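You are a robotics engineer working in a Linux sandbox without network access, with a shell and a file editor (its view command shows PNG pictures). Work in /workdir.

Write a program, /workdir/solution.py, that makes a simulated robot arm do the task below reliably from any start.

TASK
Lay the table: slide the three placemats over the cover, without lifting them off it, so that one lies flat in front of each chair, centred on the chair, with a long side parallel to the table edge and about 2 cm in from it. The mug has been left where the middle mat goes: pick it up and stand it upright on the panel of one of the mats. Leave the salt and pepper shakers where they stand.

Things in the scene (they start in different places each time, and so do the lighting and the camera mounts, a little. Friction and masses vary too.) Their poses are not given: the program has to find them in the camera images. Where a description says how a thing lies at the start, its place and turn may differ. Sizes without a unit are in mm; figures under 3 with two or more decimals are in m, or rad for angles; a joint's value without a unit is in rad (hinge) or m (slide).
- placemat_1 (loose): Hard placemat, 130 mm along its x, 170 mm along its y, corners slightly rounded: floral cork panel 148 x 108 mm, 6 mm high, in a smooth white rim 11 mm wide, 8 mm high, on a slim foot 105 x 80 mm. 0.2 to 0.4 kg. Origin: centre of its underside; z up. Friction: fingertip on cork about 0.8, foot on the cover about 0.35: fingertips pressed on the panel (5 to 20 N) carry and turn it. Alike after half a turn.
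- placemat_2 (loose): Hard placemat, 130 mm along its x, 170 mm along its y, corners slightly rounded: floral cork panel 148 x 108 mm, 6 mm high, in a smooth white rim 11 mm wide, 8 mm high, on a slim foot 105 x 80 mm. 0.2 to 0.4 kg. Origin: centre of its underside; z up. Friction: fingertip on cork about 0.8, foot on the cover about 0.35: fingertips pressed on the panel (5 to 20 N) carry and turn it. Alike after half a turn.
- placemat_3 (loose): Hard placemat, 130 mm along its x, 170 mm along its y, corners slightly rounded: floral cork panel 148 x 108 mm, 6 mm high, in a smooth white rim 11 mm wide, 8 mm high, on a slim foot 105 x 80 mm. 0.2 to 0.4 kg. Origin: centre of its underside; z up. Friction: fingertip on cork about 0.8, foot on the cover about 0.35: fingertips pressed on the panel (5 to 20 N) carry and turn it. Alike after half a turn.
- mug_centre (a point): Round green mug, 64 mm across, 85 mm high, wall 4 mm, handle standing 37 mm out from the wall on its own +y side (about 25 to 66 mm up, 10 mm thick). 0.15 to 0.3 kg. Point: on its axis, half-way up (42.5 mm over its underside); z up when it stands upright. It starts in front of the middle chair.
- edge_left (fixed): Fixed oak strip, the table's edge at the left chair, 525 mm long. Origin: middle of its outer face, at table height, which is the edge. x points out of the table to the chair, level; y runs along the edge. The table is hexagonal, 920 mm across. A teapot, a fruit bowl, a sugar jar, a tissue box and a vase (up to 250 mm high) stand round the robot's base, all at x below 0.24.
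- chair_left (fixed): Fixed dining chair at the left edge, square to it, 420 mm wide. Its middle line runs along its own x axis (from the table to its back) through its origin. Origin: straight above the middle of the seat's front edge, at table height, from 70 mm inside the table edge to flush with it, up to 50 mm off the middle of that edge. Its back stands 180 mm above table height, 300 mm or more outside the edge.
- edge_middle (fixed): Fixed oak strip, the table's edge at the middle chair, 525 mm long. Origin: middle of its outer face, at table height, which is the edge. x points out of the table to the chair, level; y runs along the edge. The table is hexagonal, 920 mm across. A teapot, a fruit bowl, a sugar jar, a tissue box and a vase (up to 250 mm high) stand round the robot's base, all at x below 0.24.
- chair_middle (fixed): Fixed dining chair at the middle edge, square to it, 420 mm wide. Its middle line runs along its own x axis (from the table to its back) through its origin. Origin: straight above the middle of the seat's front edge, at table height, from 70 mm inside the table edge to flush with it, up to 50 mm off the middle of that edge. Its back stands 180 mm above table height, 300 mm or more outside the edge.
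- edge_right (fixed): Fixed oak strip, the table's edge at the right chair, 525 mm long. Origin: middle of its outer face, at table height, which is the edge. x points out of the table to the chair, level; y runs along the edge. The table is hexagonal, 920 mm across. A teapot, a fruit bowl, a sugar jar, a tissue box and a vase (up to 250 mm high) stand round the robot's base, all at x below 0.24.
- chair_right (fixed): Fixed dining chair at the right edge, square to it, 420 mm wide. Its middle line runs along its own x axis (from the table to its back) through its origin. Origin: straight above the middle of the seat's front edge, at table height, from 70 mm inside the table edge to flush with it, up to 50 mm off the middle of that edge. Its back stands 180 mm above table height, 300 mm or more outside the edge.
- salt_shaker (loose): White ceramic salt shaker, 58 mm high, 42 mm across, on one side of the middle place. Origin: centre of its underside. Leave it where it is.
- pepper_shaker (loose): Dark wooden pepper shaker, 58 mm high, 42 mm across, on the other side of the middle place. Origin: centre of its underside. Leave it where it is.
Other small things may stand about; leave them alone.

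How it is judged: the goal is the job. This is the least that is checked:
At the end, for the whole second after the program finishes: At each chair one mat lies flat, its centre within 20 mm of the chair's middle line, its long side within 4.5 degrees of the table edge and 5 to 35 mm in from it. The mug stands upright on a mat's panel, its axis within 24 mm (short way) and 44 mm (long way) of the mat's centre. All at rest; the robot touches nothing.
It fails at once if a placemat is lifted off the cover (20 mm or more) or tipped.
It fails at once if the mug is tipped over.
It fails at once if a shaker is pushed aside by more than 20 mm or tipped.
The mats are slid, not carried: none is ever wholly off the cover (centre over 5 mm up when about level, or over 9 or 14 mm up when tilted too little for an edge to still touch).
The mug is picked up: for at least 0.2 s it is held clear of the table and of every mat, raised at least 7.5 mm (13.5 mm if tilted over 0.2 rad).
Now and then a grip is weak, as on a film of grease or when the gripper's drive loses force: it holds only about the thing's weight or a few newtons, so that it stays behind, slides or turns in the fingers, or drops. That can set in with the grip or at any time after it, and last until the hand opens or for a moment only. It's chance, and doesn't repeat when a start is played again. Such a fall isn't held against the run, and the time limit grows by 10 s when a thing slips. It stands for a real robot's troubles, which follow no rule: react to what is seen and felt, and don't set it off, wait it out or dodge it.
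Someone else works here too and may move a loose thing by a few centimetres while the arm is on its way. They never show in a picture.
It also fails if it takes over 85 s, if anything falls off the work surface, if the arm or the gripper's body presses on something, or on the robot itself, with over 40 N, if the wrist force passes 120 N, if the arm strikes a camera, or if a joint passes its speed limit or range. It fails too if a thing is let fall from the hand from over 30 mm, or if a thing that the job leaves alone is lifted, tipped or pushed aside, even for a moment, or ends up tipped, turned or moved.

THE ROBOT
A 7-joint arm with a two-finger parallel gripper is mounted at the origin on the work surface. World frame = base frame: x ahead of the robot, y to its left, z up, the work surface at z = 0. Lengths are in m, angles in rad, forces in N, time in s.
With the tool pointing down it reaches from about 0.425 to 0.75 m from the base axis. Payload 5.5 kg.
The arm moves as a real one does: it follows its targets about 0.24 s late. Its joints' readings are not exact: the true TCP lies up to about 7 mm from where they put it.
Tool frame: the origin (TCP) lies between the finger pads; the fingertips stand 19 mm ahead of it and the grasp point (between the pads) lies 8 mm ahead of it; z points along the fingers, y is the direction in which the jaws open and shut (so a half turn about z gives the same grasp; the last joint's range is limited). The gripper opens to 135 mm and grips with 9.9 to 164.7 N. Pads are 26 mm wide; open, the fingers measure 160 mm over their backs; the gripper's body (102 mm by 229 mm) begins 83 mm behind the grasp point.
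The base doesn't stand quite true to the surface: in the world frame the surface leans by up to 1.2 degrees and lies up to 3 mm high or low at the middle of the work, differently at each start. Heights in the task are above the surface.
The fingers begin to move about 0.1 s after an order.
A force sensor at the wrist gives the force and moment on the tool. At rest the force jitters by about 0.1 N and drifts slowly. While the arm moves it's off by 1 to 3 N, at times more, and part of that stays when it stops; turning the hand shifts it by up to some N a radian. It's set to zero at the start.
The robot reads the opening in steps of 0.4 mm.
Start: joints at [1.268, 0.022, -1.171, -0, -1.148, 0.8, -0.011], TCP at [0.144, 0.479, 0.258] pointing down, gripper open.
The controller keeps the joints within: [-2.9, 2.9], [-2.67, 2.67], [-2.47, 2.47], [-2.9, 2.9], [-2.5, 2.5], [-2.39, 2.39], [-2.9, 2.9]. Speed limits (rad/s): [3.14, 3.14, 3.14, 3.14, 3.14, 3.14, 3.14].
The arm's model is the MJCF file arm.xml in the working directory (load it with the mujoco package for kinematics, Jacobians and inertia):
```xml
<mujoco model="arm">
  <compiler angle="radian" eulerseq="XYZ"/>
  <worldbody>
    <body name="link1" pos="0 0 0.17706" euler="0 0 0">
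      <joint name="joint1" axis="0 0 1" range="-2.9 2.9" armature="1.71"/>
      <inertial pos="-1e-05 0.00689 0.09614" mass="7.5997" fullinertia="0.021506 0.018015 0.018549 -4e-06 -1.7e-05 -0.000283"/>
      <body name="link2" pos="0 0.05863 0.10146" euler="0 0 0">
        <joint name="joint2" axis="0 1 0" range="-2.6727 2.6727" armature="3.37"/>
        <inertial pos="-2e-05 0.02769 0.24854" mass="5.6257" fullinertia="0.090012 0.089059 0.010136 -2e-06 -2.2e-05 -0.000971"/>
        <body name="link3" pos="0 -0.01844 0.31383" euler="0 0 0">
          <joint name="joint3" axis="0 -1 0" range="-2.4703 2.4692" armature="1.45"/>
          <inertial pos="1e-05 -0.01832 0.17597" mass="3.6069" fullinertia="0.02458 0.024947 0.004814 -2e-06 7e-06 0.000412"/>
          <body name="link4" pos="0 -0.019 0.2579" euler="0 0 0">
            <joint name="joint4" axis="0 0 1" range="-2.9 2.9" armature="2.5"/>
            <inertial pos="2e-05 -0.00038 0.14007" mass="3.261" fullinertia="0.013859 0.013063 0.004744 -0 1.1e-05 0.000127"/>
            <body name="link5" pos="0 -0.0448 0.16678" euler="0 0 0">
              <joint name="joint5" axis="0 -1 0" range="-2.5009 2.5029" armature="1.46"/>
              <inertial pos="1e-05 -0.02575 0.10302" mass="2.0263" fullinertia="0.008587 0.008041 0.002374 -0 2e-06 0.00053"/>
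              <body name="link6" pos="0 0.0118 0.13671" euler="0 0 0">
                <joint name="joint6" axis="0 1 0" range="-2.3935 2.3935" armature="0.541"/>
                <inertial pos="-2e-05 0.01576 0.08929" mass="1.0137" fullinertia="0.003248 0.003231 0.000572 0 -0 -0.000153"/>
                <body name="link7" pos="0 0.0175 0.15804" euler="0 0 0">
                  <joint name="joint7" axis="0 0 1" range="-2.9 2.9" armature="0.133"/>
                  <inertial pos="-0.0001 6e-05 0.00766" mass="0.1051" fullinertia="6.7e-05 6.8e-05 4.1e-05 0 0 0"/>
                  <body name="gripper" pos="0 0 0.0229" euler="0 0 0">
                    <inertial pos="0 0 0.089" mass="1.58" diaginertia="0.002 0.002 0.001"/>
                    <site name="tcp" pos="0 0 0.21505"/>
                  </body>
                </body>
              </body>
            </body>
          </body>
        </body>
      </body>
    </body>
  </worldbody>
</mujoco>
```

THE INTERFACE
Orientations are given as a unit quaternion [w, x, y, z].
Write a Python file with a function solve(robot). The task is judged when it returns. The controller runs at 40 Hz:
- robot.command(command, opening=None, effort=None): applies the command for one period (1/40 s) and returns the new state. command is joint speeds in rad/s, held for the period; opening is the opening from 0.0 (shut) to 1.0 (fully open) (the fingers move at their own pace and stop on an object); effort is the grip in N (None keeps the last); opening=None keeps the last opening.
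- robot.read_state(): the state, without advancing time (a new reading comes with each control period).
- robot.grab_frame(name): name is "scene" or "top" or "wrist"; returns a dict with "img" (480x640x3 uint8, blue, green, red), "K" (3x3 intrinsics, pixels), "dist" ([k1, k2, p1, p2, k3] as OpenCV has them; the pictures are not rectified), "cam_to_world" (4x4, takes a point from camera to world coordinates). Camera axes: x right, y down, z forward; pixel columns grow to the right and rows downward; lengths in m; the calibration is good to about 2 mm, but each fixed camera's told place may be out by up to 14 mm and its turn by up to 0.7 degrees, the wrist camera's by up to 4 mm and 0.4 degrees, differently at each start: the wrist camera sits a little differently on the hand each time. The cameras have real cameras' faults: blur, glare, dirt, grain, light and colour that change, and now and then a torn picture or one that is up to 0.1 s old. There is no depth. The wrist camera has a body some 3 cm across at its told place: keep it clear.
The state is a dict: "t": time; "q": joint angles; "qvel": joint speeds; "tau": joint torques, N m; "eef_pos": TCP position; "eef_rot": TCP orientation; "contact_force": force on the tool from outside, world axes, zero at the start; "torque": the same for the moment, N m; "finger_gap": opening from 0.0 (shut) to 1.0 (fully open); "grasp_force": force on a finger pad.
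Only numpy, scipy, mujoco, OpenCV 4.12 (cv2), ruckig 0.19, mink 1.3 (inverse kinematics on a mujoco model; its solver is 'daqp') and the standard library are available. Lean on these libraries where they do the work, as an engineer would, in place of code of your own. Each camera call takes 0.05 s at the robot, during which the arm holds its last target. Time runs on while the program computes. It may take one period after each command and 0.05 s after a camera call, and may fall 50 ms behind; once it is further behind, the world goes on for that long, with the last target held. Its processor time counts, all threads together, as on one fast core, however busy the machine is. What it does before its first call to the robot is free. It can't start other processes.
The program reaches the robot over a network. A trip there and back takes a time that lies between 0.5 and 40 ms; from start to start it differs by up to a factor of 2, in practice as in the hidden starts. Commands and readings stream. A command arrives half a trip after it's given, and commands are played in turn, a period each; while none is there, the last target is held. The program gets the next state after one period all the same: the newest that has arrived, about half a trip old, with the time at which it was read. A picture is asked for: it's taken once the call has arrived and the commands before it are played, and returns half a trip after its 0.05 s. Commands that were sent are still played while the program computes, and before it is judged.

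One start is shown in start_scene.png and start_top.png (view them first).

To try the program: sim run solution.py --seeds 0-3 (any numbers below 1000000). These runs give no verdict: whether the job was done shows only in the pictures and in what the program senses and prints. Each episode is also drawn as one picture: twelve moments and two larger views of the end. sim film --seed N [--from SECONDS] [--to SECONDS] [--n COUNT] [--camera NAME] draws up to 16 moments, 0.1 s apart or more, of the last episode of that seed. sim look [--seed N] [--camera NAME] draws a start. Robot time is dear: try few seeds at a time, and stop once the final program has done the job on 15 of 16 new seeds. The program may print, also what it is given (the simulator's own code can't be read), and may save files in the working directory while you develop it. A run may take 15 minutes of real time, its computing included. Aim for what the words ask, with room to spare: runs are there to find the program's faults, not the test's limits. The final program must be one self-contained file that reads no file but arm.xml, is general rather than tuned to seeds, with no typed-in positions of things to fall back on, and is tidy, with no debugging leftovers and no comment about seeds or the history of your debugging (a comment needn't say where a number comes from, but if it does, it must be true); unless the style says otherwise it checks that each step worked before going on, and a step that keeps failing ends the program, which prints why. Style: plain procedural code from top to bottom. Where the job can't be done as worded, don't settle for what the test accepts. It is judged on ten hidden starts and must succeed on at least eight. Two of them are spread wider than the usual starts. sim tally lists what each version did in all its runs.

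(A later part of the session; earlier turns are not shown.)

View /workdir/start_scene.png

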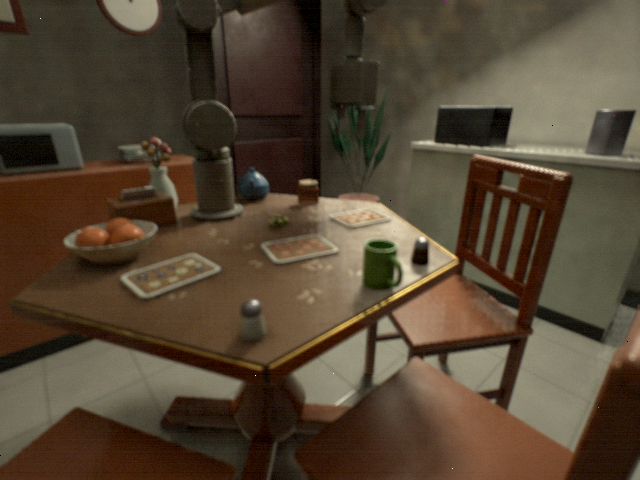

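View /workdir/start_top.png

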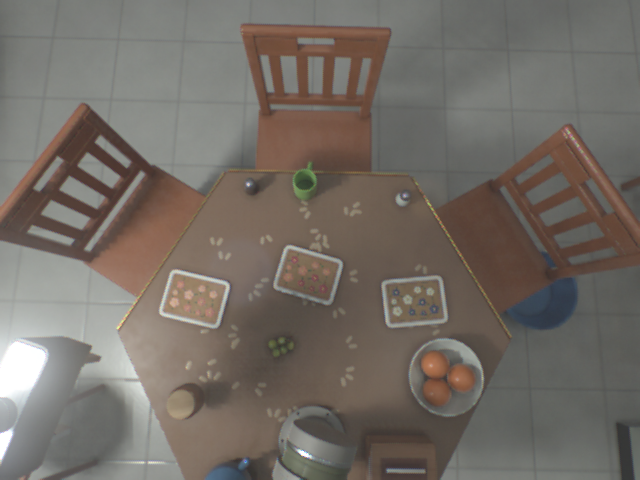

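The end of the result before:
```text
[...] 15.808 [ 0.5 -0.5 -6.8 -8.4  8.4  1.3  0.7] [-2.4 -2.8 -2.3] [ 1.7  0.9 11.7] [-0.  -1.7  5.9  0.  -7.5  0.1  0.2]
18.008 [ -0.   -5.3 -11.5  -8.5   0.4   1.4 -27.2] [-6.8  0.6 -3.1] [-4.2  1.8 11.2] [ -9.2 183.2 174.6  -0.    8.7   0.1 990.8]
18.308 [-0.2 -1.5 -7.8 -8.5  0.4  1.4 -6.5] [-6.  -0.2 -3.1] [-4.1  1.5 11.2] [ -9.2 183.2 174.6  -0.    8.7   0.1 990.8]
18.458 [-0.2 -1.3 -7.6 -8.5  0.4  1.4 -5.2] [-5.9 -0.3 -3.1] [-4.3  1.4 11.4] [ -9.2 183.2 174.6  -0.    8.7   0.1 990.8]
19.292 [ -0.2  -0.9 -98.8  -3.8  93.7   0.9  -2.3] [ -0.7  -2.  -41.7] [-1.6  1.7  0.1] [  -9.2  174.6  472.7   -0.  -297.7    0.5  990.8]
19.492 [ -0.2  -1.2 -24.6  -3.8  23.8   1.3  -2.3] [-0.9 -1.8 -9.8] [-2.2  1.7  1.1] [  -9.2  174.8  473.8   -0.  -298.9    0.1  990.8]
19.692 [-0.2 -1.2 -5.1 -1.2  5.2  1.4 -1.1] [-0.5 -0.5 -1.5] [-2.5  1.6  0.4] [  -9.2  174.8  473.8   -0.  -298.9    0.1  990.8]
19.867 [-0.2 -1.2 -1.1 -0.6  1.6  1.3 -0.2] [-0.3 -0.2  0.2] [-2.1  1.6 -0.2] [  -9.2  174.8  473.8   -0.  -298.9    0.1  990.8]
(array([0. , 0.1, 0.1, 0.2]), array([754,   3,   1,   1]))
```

```bash
cd /workdir; sed -i "s/s\['eef_rot'\]\])/s['eef_rot'],s['tau']])/" dev/p_arm0.py; cat > dev/e2.py <<'E'
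import pickle
def jog(arm,j,d,T,rest=.6):
    n=int(T/DT)
    for i in range(n+int(rest/DT)):
        v=np.zeros(7); v[j]=d/T*(i<n); arm.ik.integrate_inplace(v,DT)
        arm.state = s = arm.robot.command(v)
        arm.log.append(np.r_[s['t'],arm.pose,s['eef_pos'],s['contact_force'],s['torque'],s['finger_gap'],s['grasp_force'],s['q'],arm.ik.q,s['eef_rot'],s['tau']])
def solve(robot):
    arm=connect(robot); D={}
    f=D['top']=picture(arm,'top',3)
    mats=find_mats(f,(0.2,-0.5),(0.75,0.5),3)
    m=max(mats,key=lambda m:m[0][1])[0]
    move(arm,[*m[:2],.15,m[2],0],opening=.09/.135); hold(arm,.6); f=D['hover']=picture(arm,'wrist',2)
    w=find_mats(f,m[:2]-.05,m[:2]+.05,1)[0]; p=true_place(f,w[0][:2],RIM_TOP,w[1]); print(m,w,p)
    move(arm,[*p[:2],p[2]+FINGERTIP+.008,w[0][2],0],speed=.25); hold(arm,.5)
    for j in (3,5):
        jog(arm,j,.01,DT,.8); jog(arm,j,-.01,DT,.8)
    f0=arm.state['contact_force'][2]; print(arm.state['t'])
    for i in range(200):
        step(arm,arm.pose-[0,0,.006*DT,0,0])
        if arm.state['contact_force'][2]-f0>4: break
    hold(arm,.8)
    for j in (3,5):
        jog(arm,j,.02,1); jog(arm,j,-.04,2); jog(arm,j,.02,DT,1); jog(arm,j,-.01,DT,1); jog(arm,j,.01,DT,1)
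    move(arm,arm.pose+[0,0,.13,0,0]); hold(arm,.5)
    D['log']=np.array(arm.log); pickle.dump(D,open('dev/e2.pkl','wb'))
E
cat dev/p_head.py dev/p_vis.py dev/p_arm0.py dev/e2.py > dev/x.py; sim run dev/x.py --seeds 3
cat > dev/a2.py <<'E'
import pickle,sys
sys.path.insert(0,'dev'); from plot import plot
exec(open('dev/x.py').read())
D=pickle.load(open('dev/e2.pkl','rb')); L=D['log']; 
L=L[(L[:,0]>3.6)&(L[:,0]<L[-1,0]-1.3)]
b=L[140:150].mean(0)
R=Rotation.from_quat(L[:,31:35],scalar_first=True)
F=R.inv().apply(L[:,9:12]-b[9:12]); M=R.inv().apply(L[:,12:15]-b[12:15])
Mt=M+np.cross([0,0,-.234],F)
plot(L[:,0],[('q4',1000*(L[:,[20,27]]-b[27])),('q6',1000*(L[:,[22,29]]-b[29])),('tau4,6',L[:,[38,40]]),('tau',L[:,35:42]-b[35:42]),('q-qc',1000*np.clip(L[:,17:24]-L[:,24:31],-.012,.012)),('Ftool',F),('Mtip',Mt)],'dev/p.png',W=1900)
E
python dev/a2.py
```

View /workdir/dev/p.png

```text
seed 3: ran (27.07 s, 0.11 s of it while the program computed)
  peaks (forces smoothed over 0.04 s; joint_speed as a share of its limit): {'wrist_N': 45.54, 'joint_speed': 0.33}
  printed:
    [ 0.36760247  0.2984958  -0.19345404] (array([ 0.36359704,  0.30266829, -0.19239092]), np.float64(0.9804945735604246), np.float64(0.9821428571428571), np.float32(1.8920859)) [0.36518604 0.30251776 0.00168945]
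    7.1917
seed 3 drawn, picture: /workdir/pics/film_18_3.png
1 run
```

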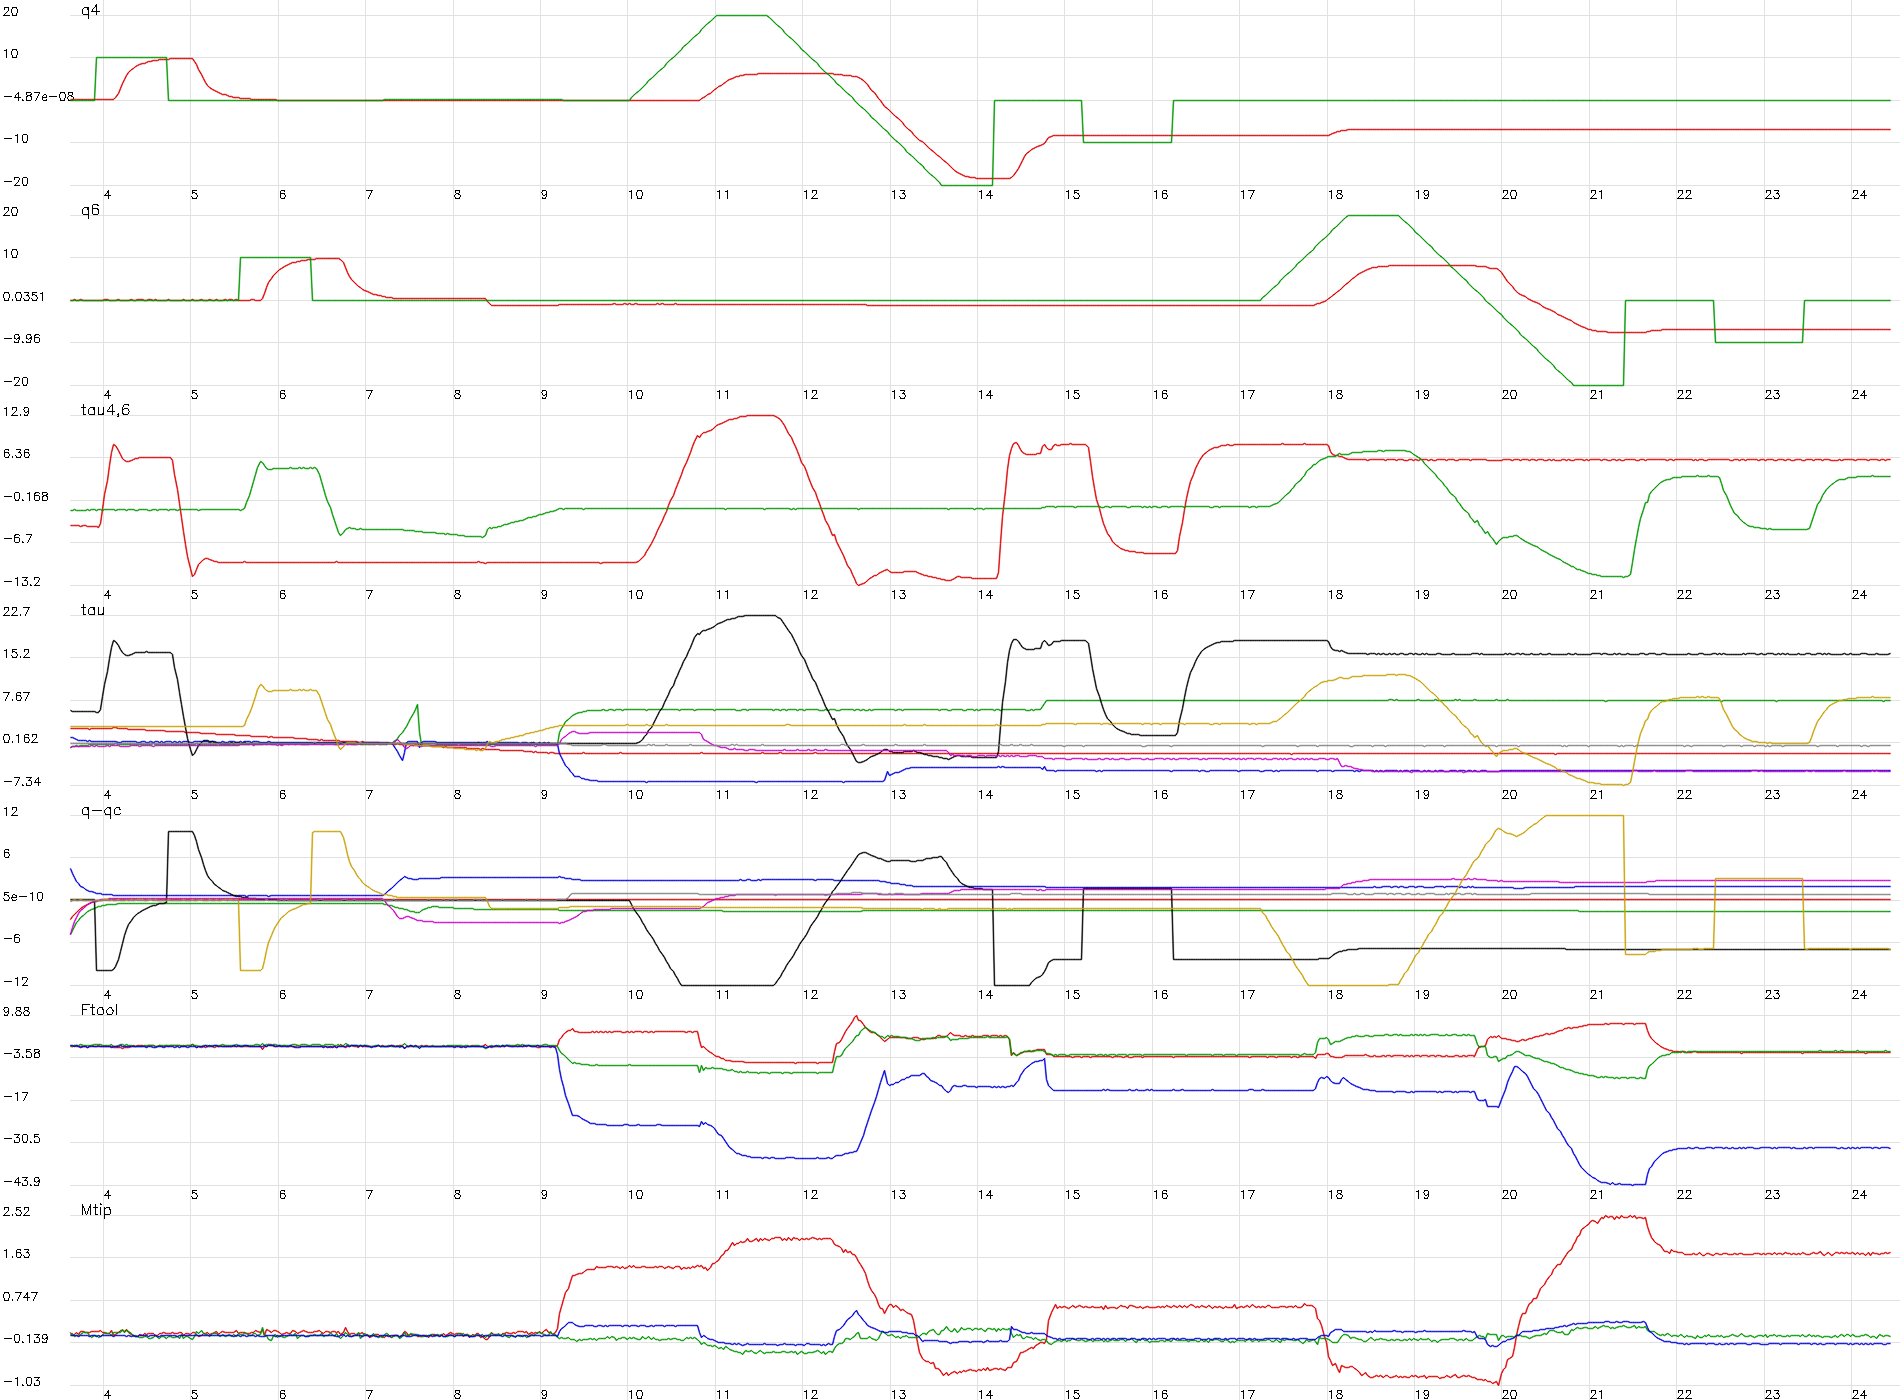

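```bash
cd /workdir; python - <<'E'
s=open('dev/p_arm0.py').read()
s=s.replace("def step(arm, pose, **grip):","def step(arm, pose, trim=0.0, **grip):")
s=s.replace("arm.state = s = arm.robot.command(speeds, **grip)","arm.state = s = arm.robot.command(speeds + (trim - arm.trim) / DT, **grip)\n    arm.trim = trim")
s=s.replace("log=[])","log=[], trim=0.0)").replace("arm.ik.q,s[","arm.ik.q+trim,s[")
open('dev/p_arm0.py','w').write(s)
E
cat > dev/e3.py <<'E'
import pickle
EX=[]
def press_step(arm,c,pose):
    s=arm.state; R=hand_rotation(arm.pose)
    F=s['contact_force']-c.f0; M=s['torque']-c.m0-np.cross(R[:,2]*.234,F)
    e=np.clip(M@R[:,0]/(max(F[2],4)*.05),-1,1); c.e=e; c.F=F[2]
    ax=arm.ik.data.xaxis@R[:,0]*[0,0,0,1,0,1,0]
    c.I=c.I+c.ki*e*ax*DT
    trim=c.I+c.kp*e*ax
    ef=np.clip((F[2]-c.force)/10,-1,1.5)
    c.z+=ef*c.kz*DT
    step(arm,[*pose[:2],c.z+c.pz*ef,pose[2],0],trim)
    EX.append([s['t'],e,F[2],*F[:2],1000*trim[3],1000*trim[5],1000*arm.pose[2],1000*s['eef_pos'][2],pose[2]])
def inhand(arm):
    f=picture(arm,'wrist',1); s=arm.state; R=Rotation.from_quat(s['eef_rot'],scalar_first=True).as_matrix()
    h=np.array([*s['eef_pos'][:2],np.arctan2(-R[1,0],-R[0,0])])
    w=find_mats(f,h[:2]-.04,h[:2]+.04,1)
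    if not w: print('none'); return
    w=w[0]; p=true_place(f,w[0][:2],RIM_TOP,w[1])
    print('  t %.1f inhand'%s['t'],(1000*local(p[:2],h)).round(1),np.degrees(wrap(w[0][2]-h[2],np.pi)).round(1),round(w[1],3),round(w[2],2))
def solve(robot):
    arm=connect(robot); D={}
    f=D['top']=picture(arm,'top',3)
    mats=find_mats(f,(0.2,-0.5),(0.75,0.5),3)
    m=max(mats,key=lambda m:m[0][1])[0]
    for trial,(d,sep,ki) in enumerate([([.07,-.02,1.1],1,.02),([-.07,.02,-1.1],0,.02),([.07,-.02,1.1],0,.035),([-.07,.02,-1.1],1,.035)]):
        move(arm,[*m[:2],.15,m[2],0],opening=.09/.135); hold(arm,.6); f=D['hover']=picture(arm,'wrist',2)
        w=find_mats(f,m[:2]-.05,m[:2]+.05,1)[0]; p=true_place(f,w[0][:2],RIM_TOP,w[1]); m=np.array([*p[:2],m[2]+wrap(w[0][2]-m[2],np.pi)]); print(trial,m,p[2])
        move(arm,[*m[:2],p[2]+FINGERTIP+.006,m[2],0],speed=.25); hold(arm,.5)
        c=SimpleNamespace(f0=arm.state['contact_force'],m0=arm.state['torque'],I=np.zeros(7),ki=ki,kp=.005,force=15,kz=.003,pz=.001)
        for i in range(200):
            step(arm,arm.pose-[0,0,.006*DT,0,0])
            if arm.state['contact_force'][2]-c.f0[2]>3: break
        c.z=arm.pose[2]
        for i in range(60): press_step(arm,c,m)
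        inhand(arm)
        for dd in ([np.array(d)*[0,0,1],np.array(d)*[1,1,0]] if sep else [np.array(d)]):
            for s in ramp(dd,np.array([.08,.08,.5]),np.array([.2,.2,1.2])): press_step(arm,c,m+s*dd)
            m=m+dd
            for i in range(16): press_step(arm,c,m)
            inhand(arm)
        for i in range(14): step(arm,arm.pose+[0,0,.0015,0,0],arm.trim)
        for i in range(4): step(arm,arm.pose,arm.trim*.5)
    D['log']=np.array(arm.log); D['ex']=np.array(EX); pickle.dump(D,open('dev/e3.pkl','wb'))
E
cat dev/p_head.py dev/p_vis.py dev/p_arm0.py dev/e3.py > dev/x.py; sim run dev/x.py --seeds 3
cat > dev/a4.py <<'E'
import pickle,sys,numpy as np
sys.path.insert(0,'dev'); from plot import plot
D=pickle.load(open('dev/e3.pkl','rb')); L=D['ex']; G=D['log']; G=G[np.isin(G[:,0],L[:,0])]
q=np.c_[[np.interp(L[:,0],G[:,0],G[:,k]) for k in (20,22)]].T; q=(q-[0,.8])*1000
plot(np.arange(len(L))/40,[('e',L[:,1]),('F',L[:,2:5]),('trim4,6',L[:,5:7]),('q4,q6',q),('z',L[:,7:9]),('yaw',L[:,9])],'dev/p.png',W=1900)
E
python dev/a4.py
```

View /workdir/dev/p.png

```text
seed 3: ran (45.28 s, 0.11 s of it while the program computed)
  peaks (forces smoothed over 0.04 s; joint_speed as a share of its limit): {'wrist_N': 52.3, 'joint_speed': 0.33}
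  printed:
    0 [ 0.36518604  0.30251776 -0.19239092] 0.0016894473107658126
      t 7.1 inhand [-1.5  0.3] 0.8 0.965 0.62
      t 10.3 inhand [-28.8  -1.3] 1.4 0.965 0.62
      t 12.1 inhand [-29.  -1.] 1.0 0.97 0.61
    1 [0.43409585 0.27717665 0.93288985] 0.0020249478531663145
      t 18.6 inhand [-28.4  -0.1] 0.6 0.968 0.62
      t 21.9 inhand [-1.2  0.7] -0.1 0.965 0.62
    2 [ 0.36666988  0.29198091 -0.14734903] 0.001958665181722552
      t 28.6 inhand [-1.2  0.1] 0.8 0.966 0.62
      t 31.8 inhand [-3.7  0.1] -2.6 0.972 0.66
    3 [0.43675007 0.26367346 0.9159042 ] 0.002637335327510537
      t 38.4 inhand [-28.5   0. ] 0.6 0.969 0.64
      t 41.6 inhand [-0.6  1. ] 0.3 0.97 0.62
    none
seed 3 drawn, picture: /workdir/pics/film_19_3.png
1 run
```

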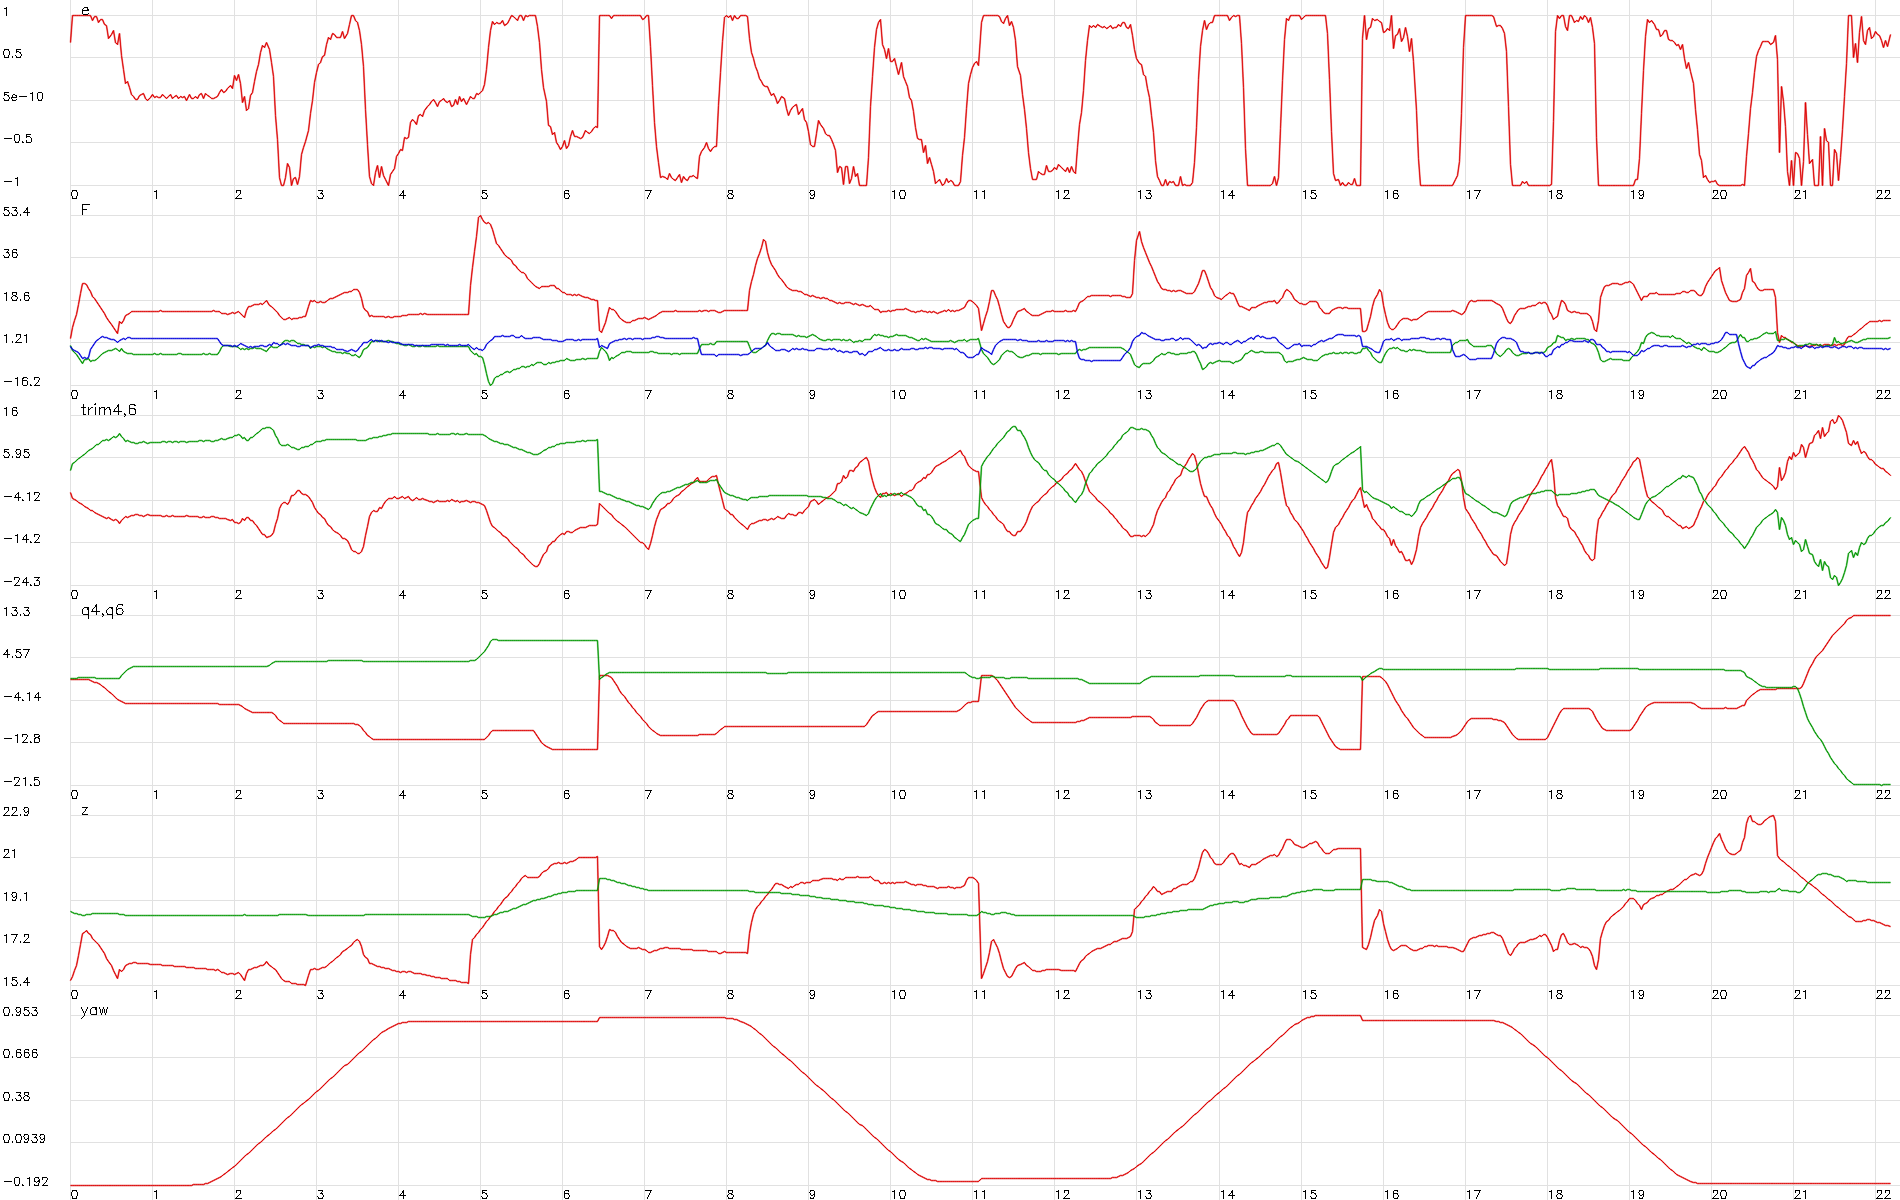

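```bash
cd /workdir; cat > dev/t2.py <<'E'
import pickle,time,glob
exec(open('dev/p_head.py').read()+open('dev/p_vis.py').read())
out=[]
for i in list(range(16))+[-1]:
    if i<0: f=pickle.load(open('dev/e1.pkl','rb'))['high']; tb=np.array([.258,-.008,0])
    else:
        d=pickle.load(open(f'dev/c{i}.pkl','rb'))
        f=dict(d['top'][0]); f['img']=np.mean([x['img'] for x in d['top']],0).astype(np.float32)
        tb,sc,ag=find_table(f)
    P=grid((0.15,-0.6),(0.8,0.6),0.002); im=sample(f,P,0)
    c=np.log(blur(im,1.0)+10)
    c=cv2.morphologyEx(c,cv2.MORPH_OPEN,cv2.getStructuringElement(cv2.MORPH_ELLIPSE,(11,11)))
    g=cv2.morphologyEx(c,cv2.MORPH_GRADIENT,np.ones((4,4))).max(-1)
    ch=c[...,2]-c[...,0]; ch2=c[...,2]-c[...,1]
    g2=cv2.morphologyEx(np.dstack([ch,ch2]),cv2.MORPH_GRADIENT,np.ones((5,5))).max(-1)
    v=(im*.6).astype(np.uint8); v[...,2][g>.13]=255; v[...,1][g2>.10]=255
    out.append(v.transpose(1,0,2)[::-1,::-1])
out=out[2:]
cv2.imwrite('dev/m.png',np.vstack([np.hstack(out[i:i+3]) for i in range(0,15,3)]))
# triangulate the fruit and jar: side view rectified on a vertical plane through them
d=pickle.load(open('dev/c0.pkl','rb')); f=dict(d['scene'][0]); o=[]
for c in ([.205,-.285],[.125,.34]):
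    c=np.array(c); v=c-eye(f)[:2]; n=np.array([v[1],-v[0]])/np.linalg.norm(v)
    S,Z=np.meshgrid(np.arange(-.15,.15,.0005),np.arange(.2,-.05,-.0005))
    im=sample(f,c+S[...,None]*n,Z)
    for z in (0,.05,.1): cv2.line(im,(0,int((.2-z)*2000)),(600,int((.2-z)*2000)),(0,255,0))
    o.append(im)
cv2.imwrite('dev/r.png',np.hstack(o))
E
python dev/t2.py
```

View /workdir/dev/m.png

View /workdir/dev/r.png

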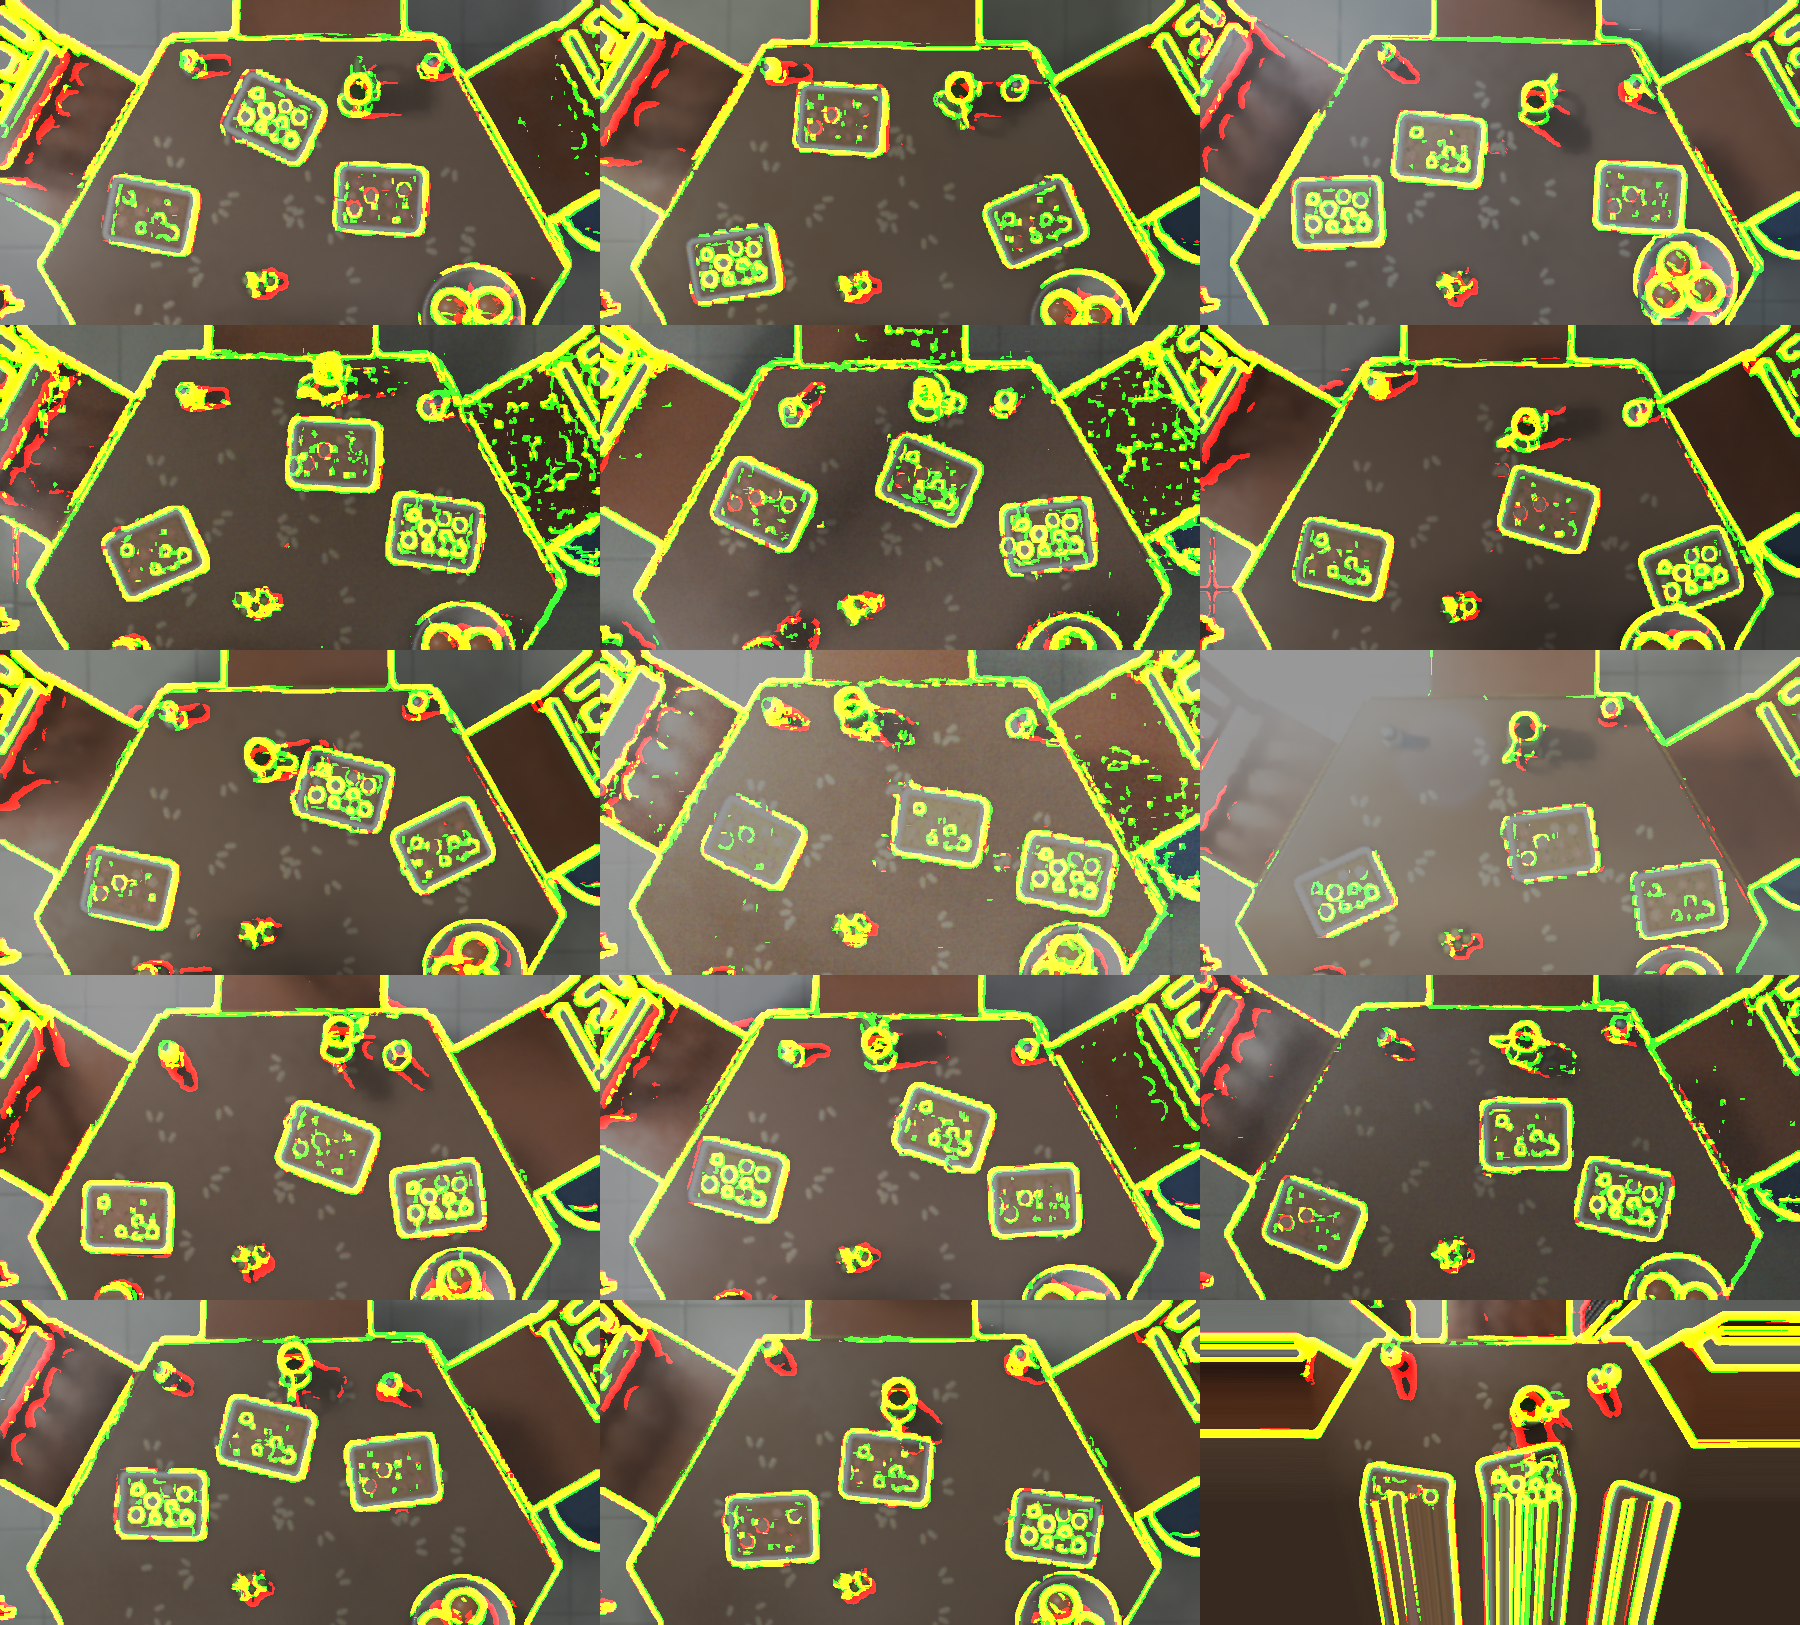

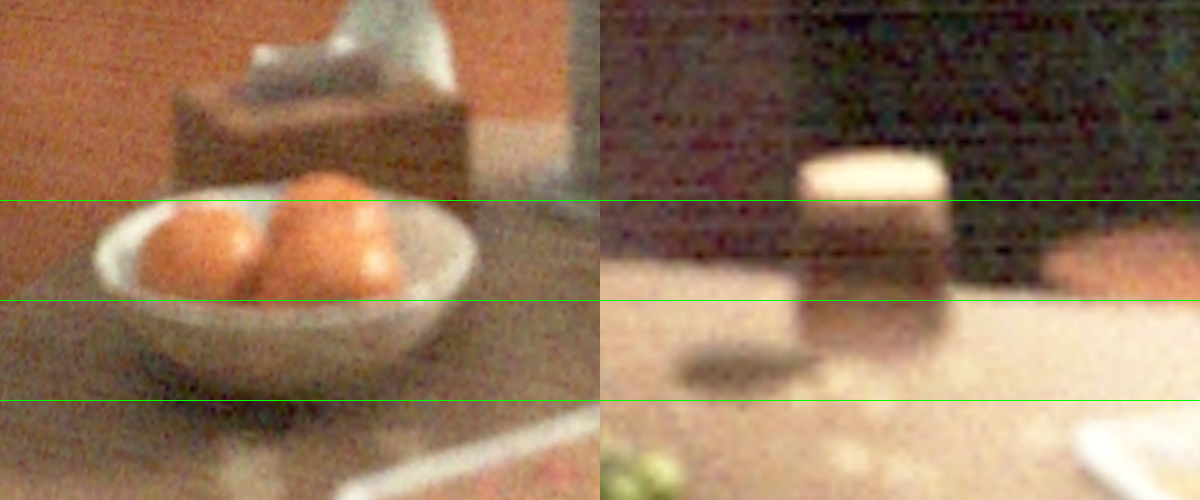

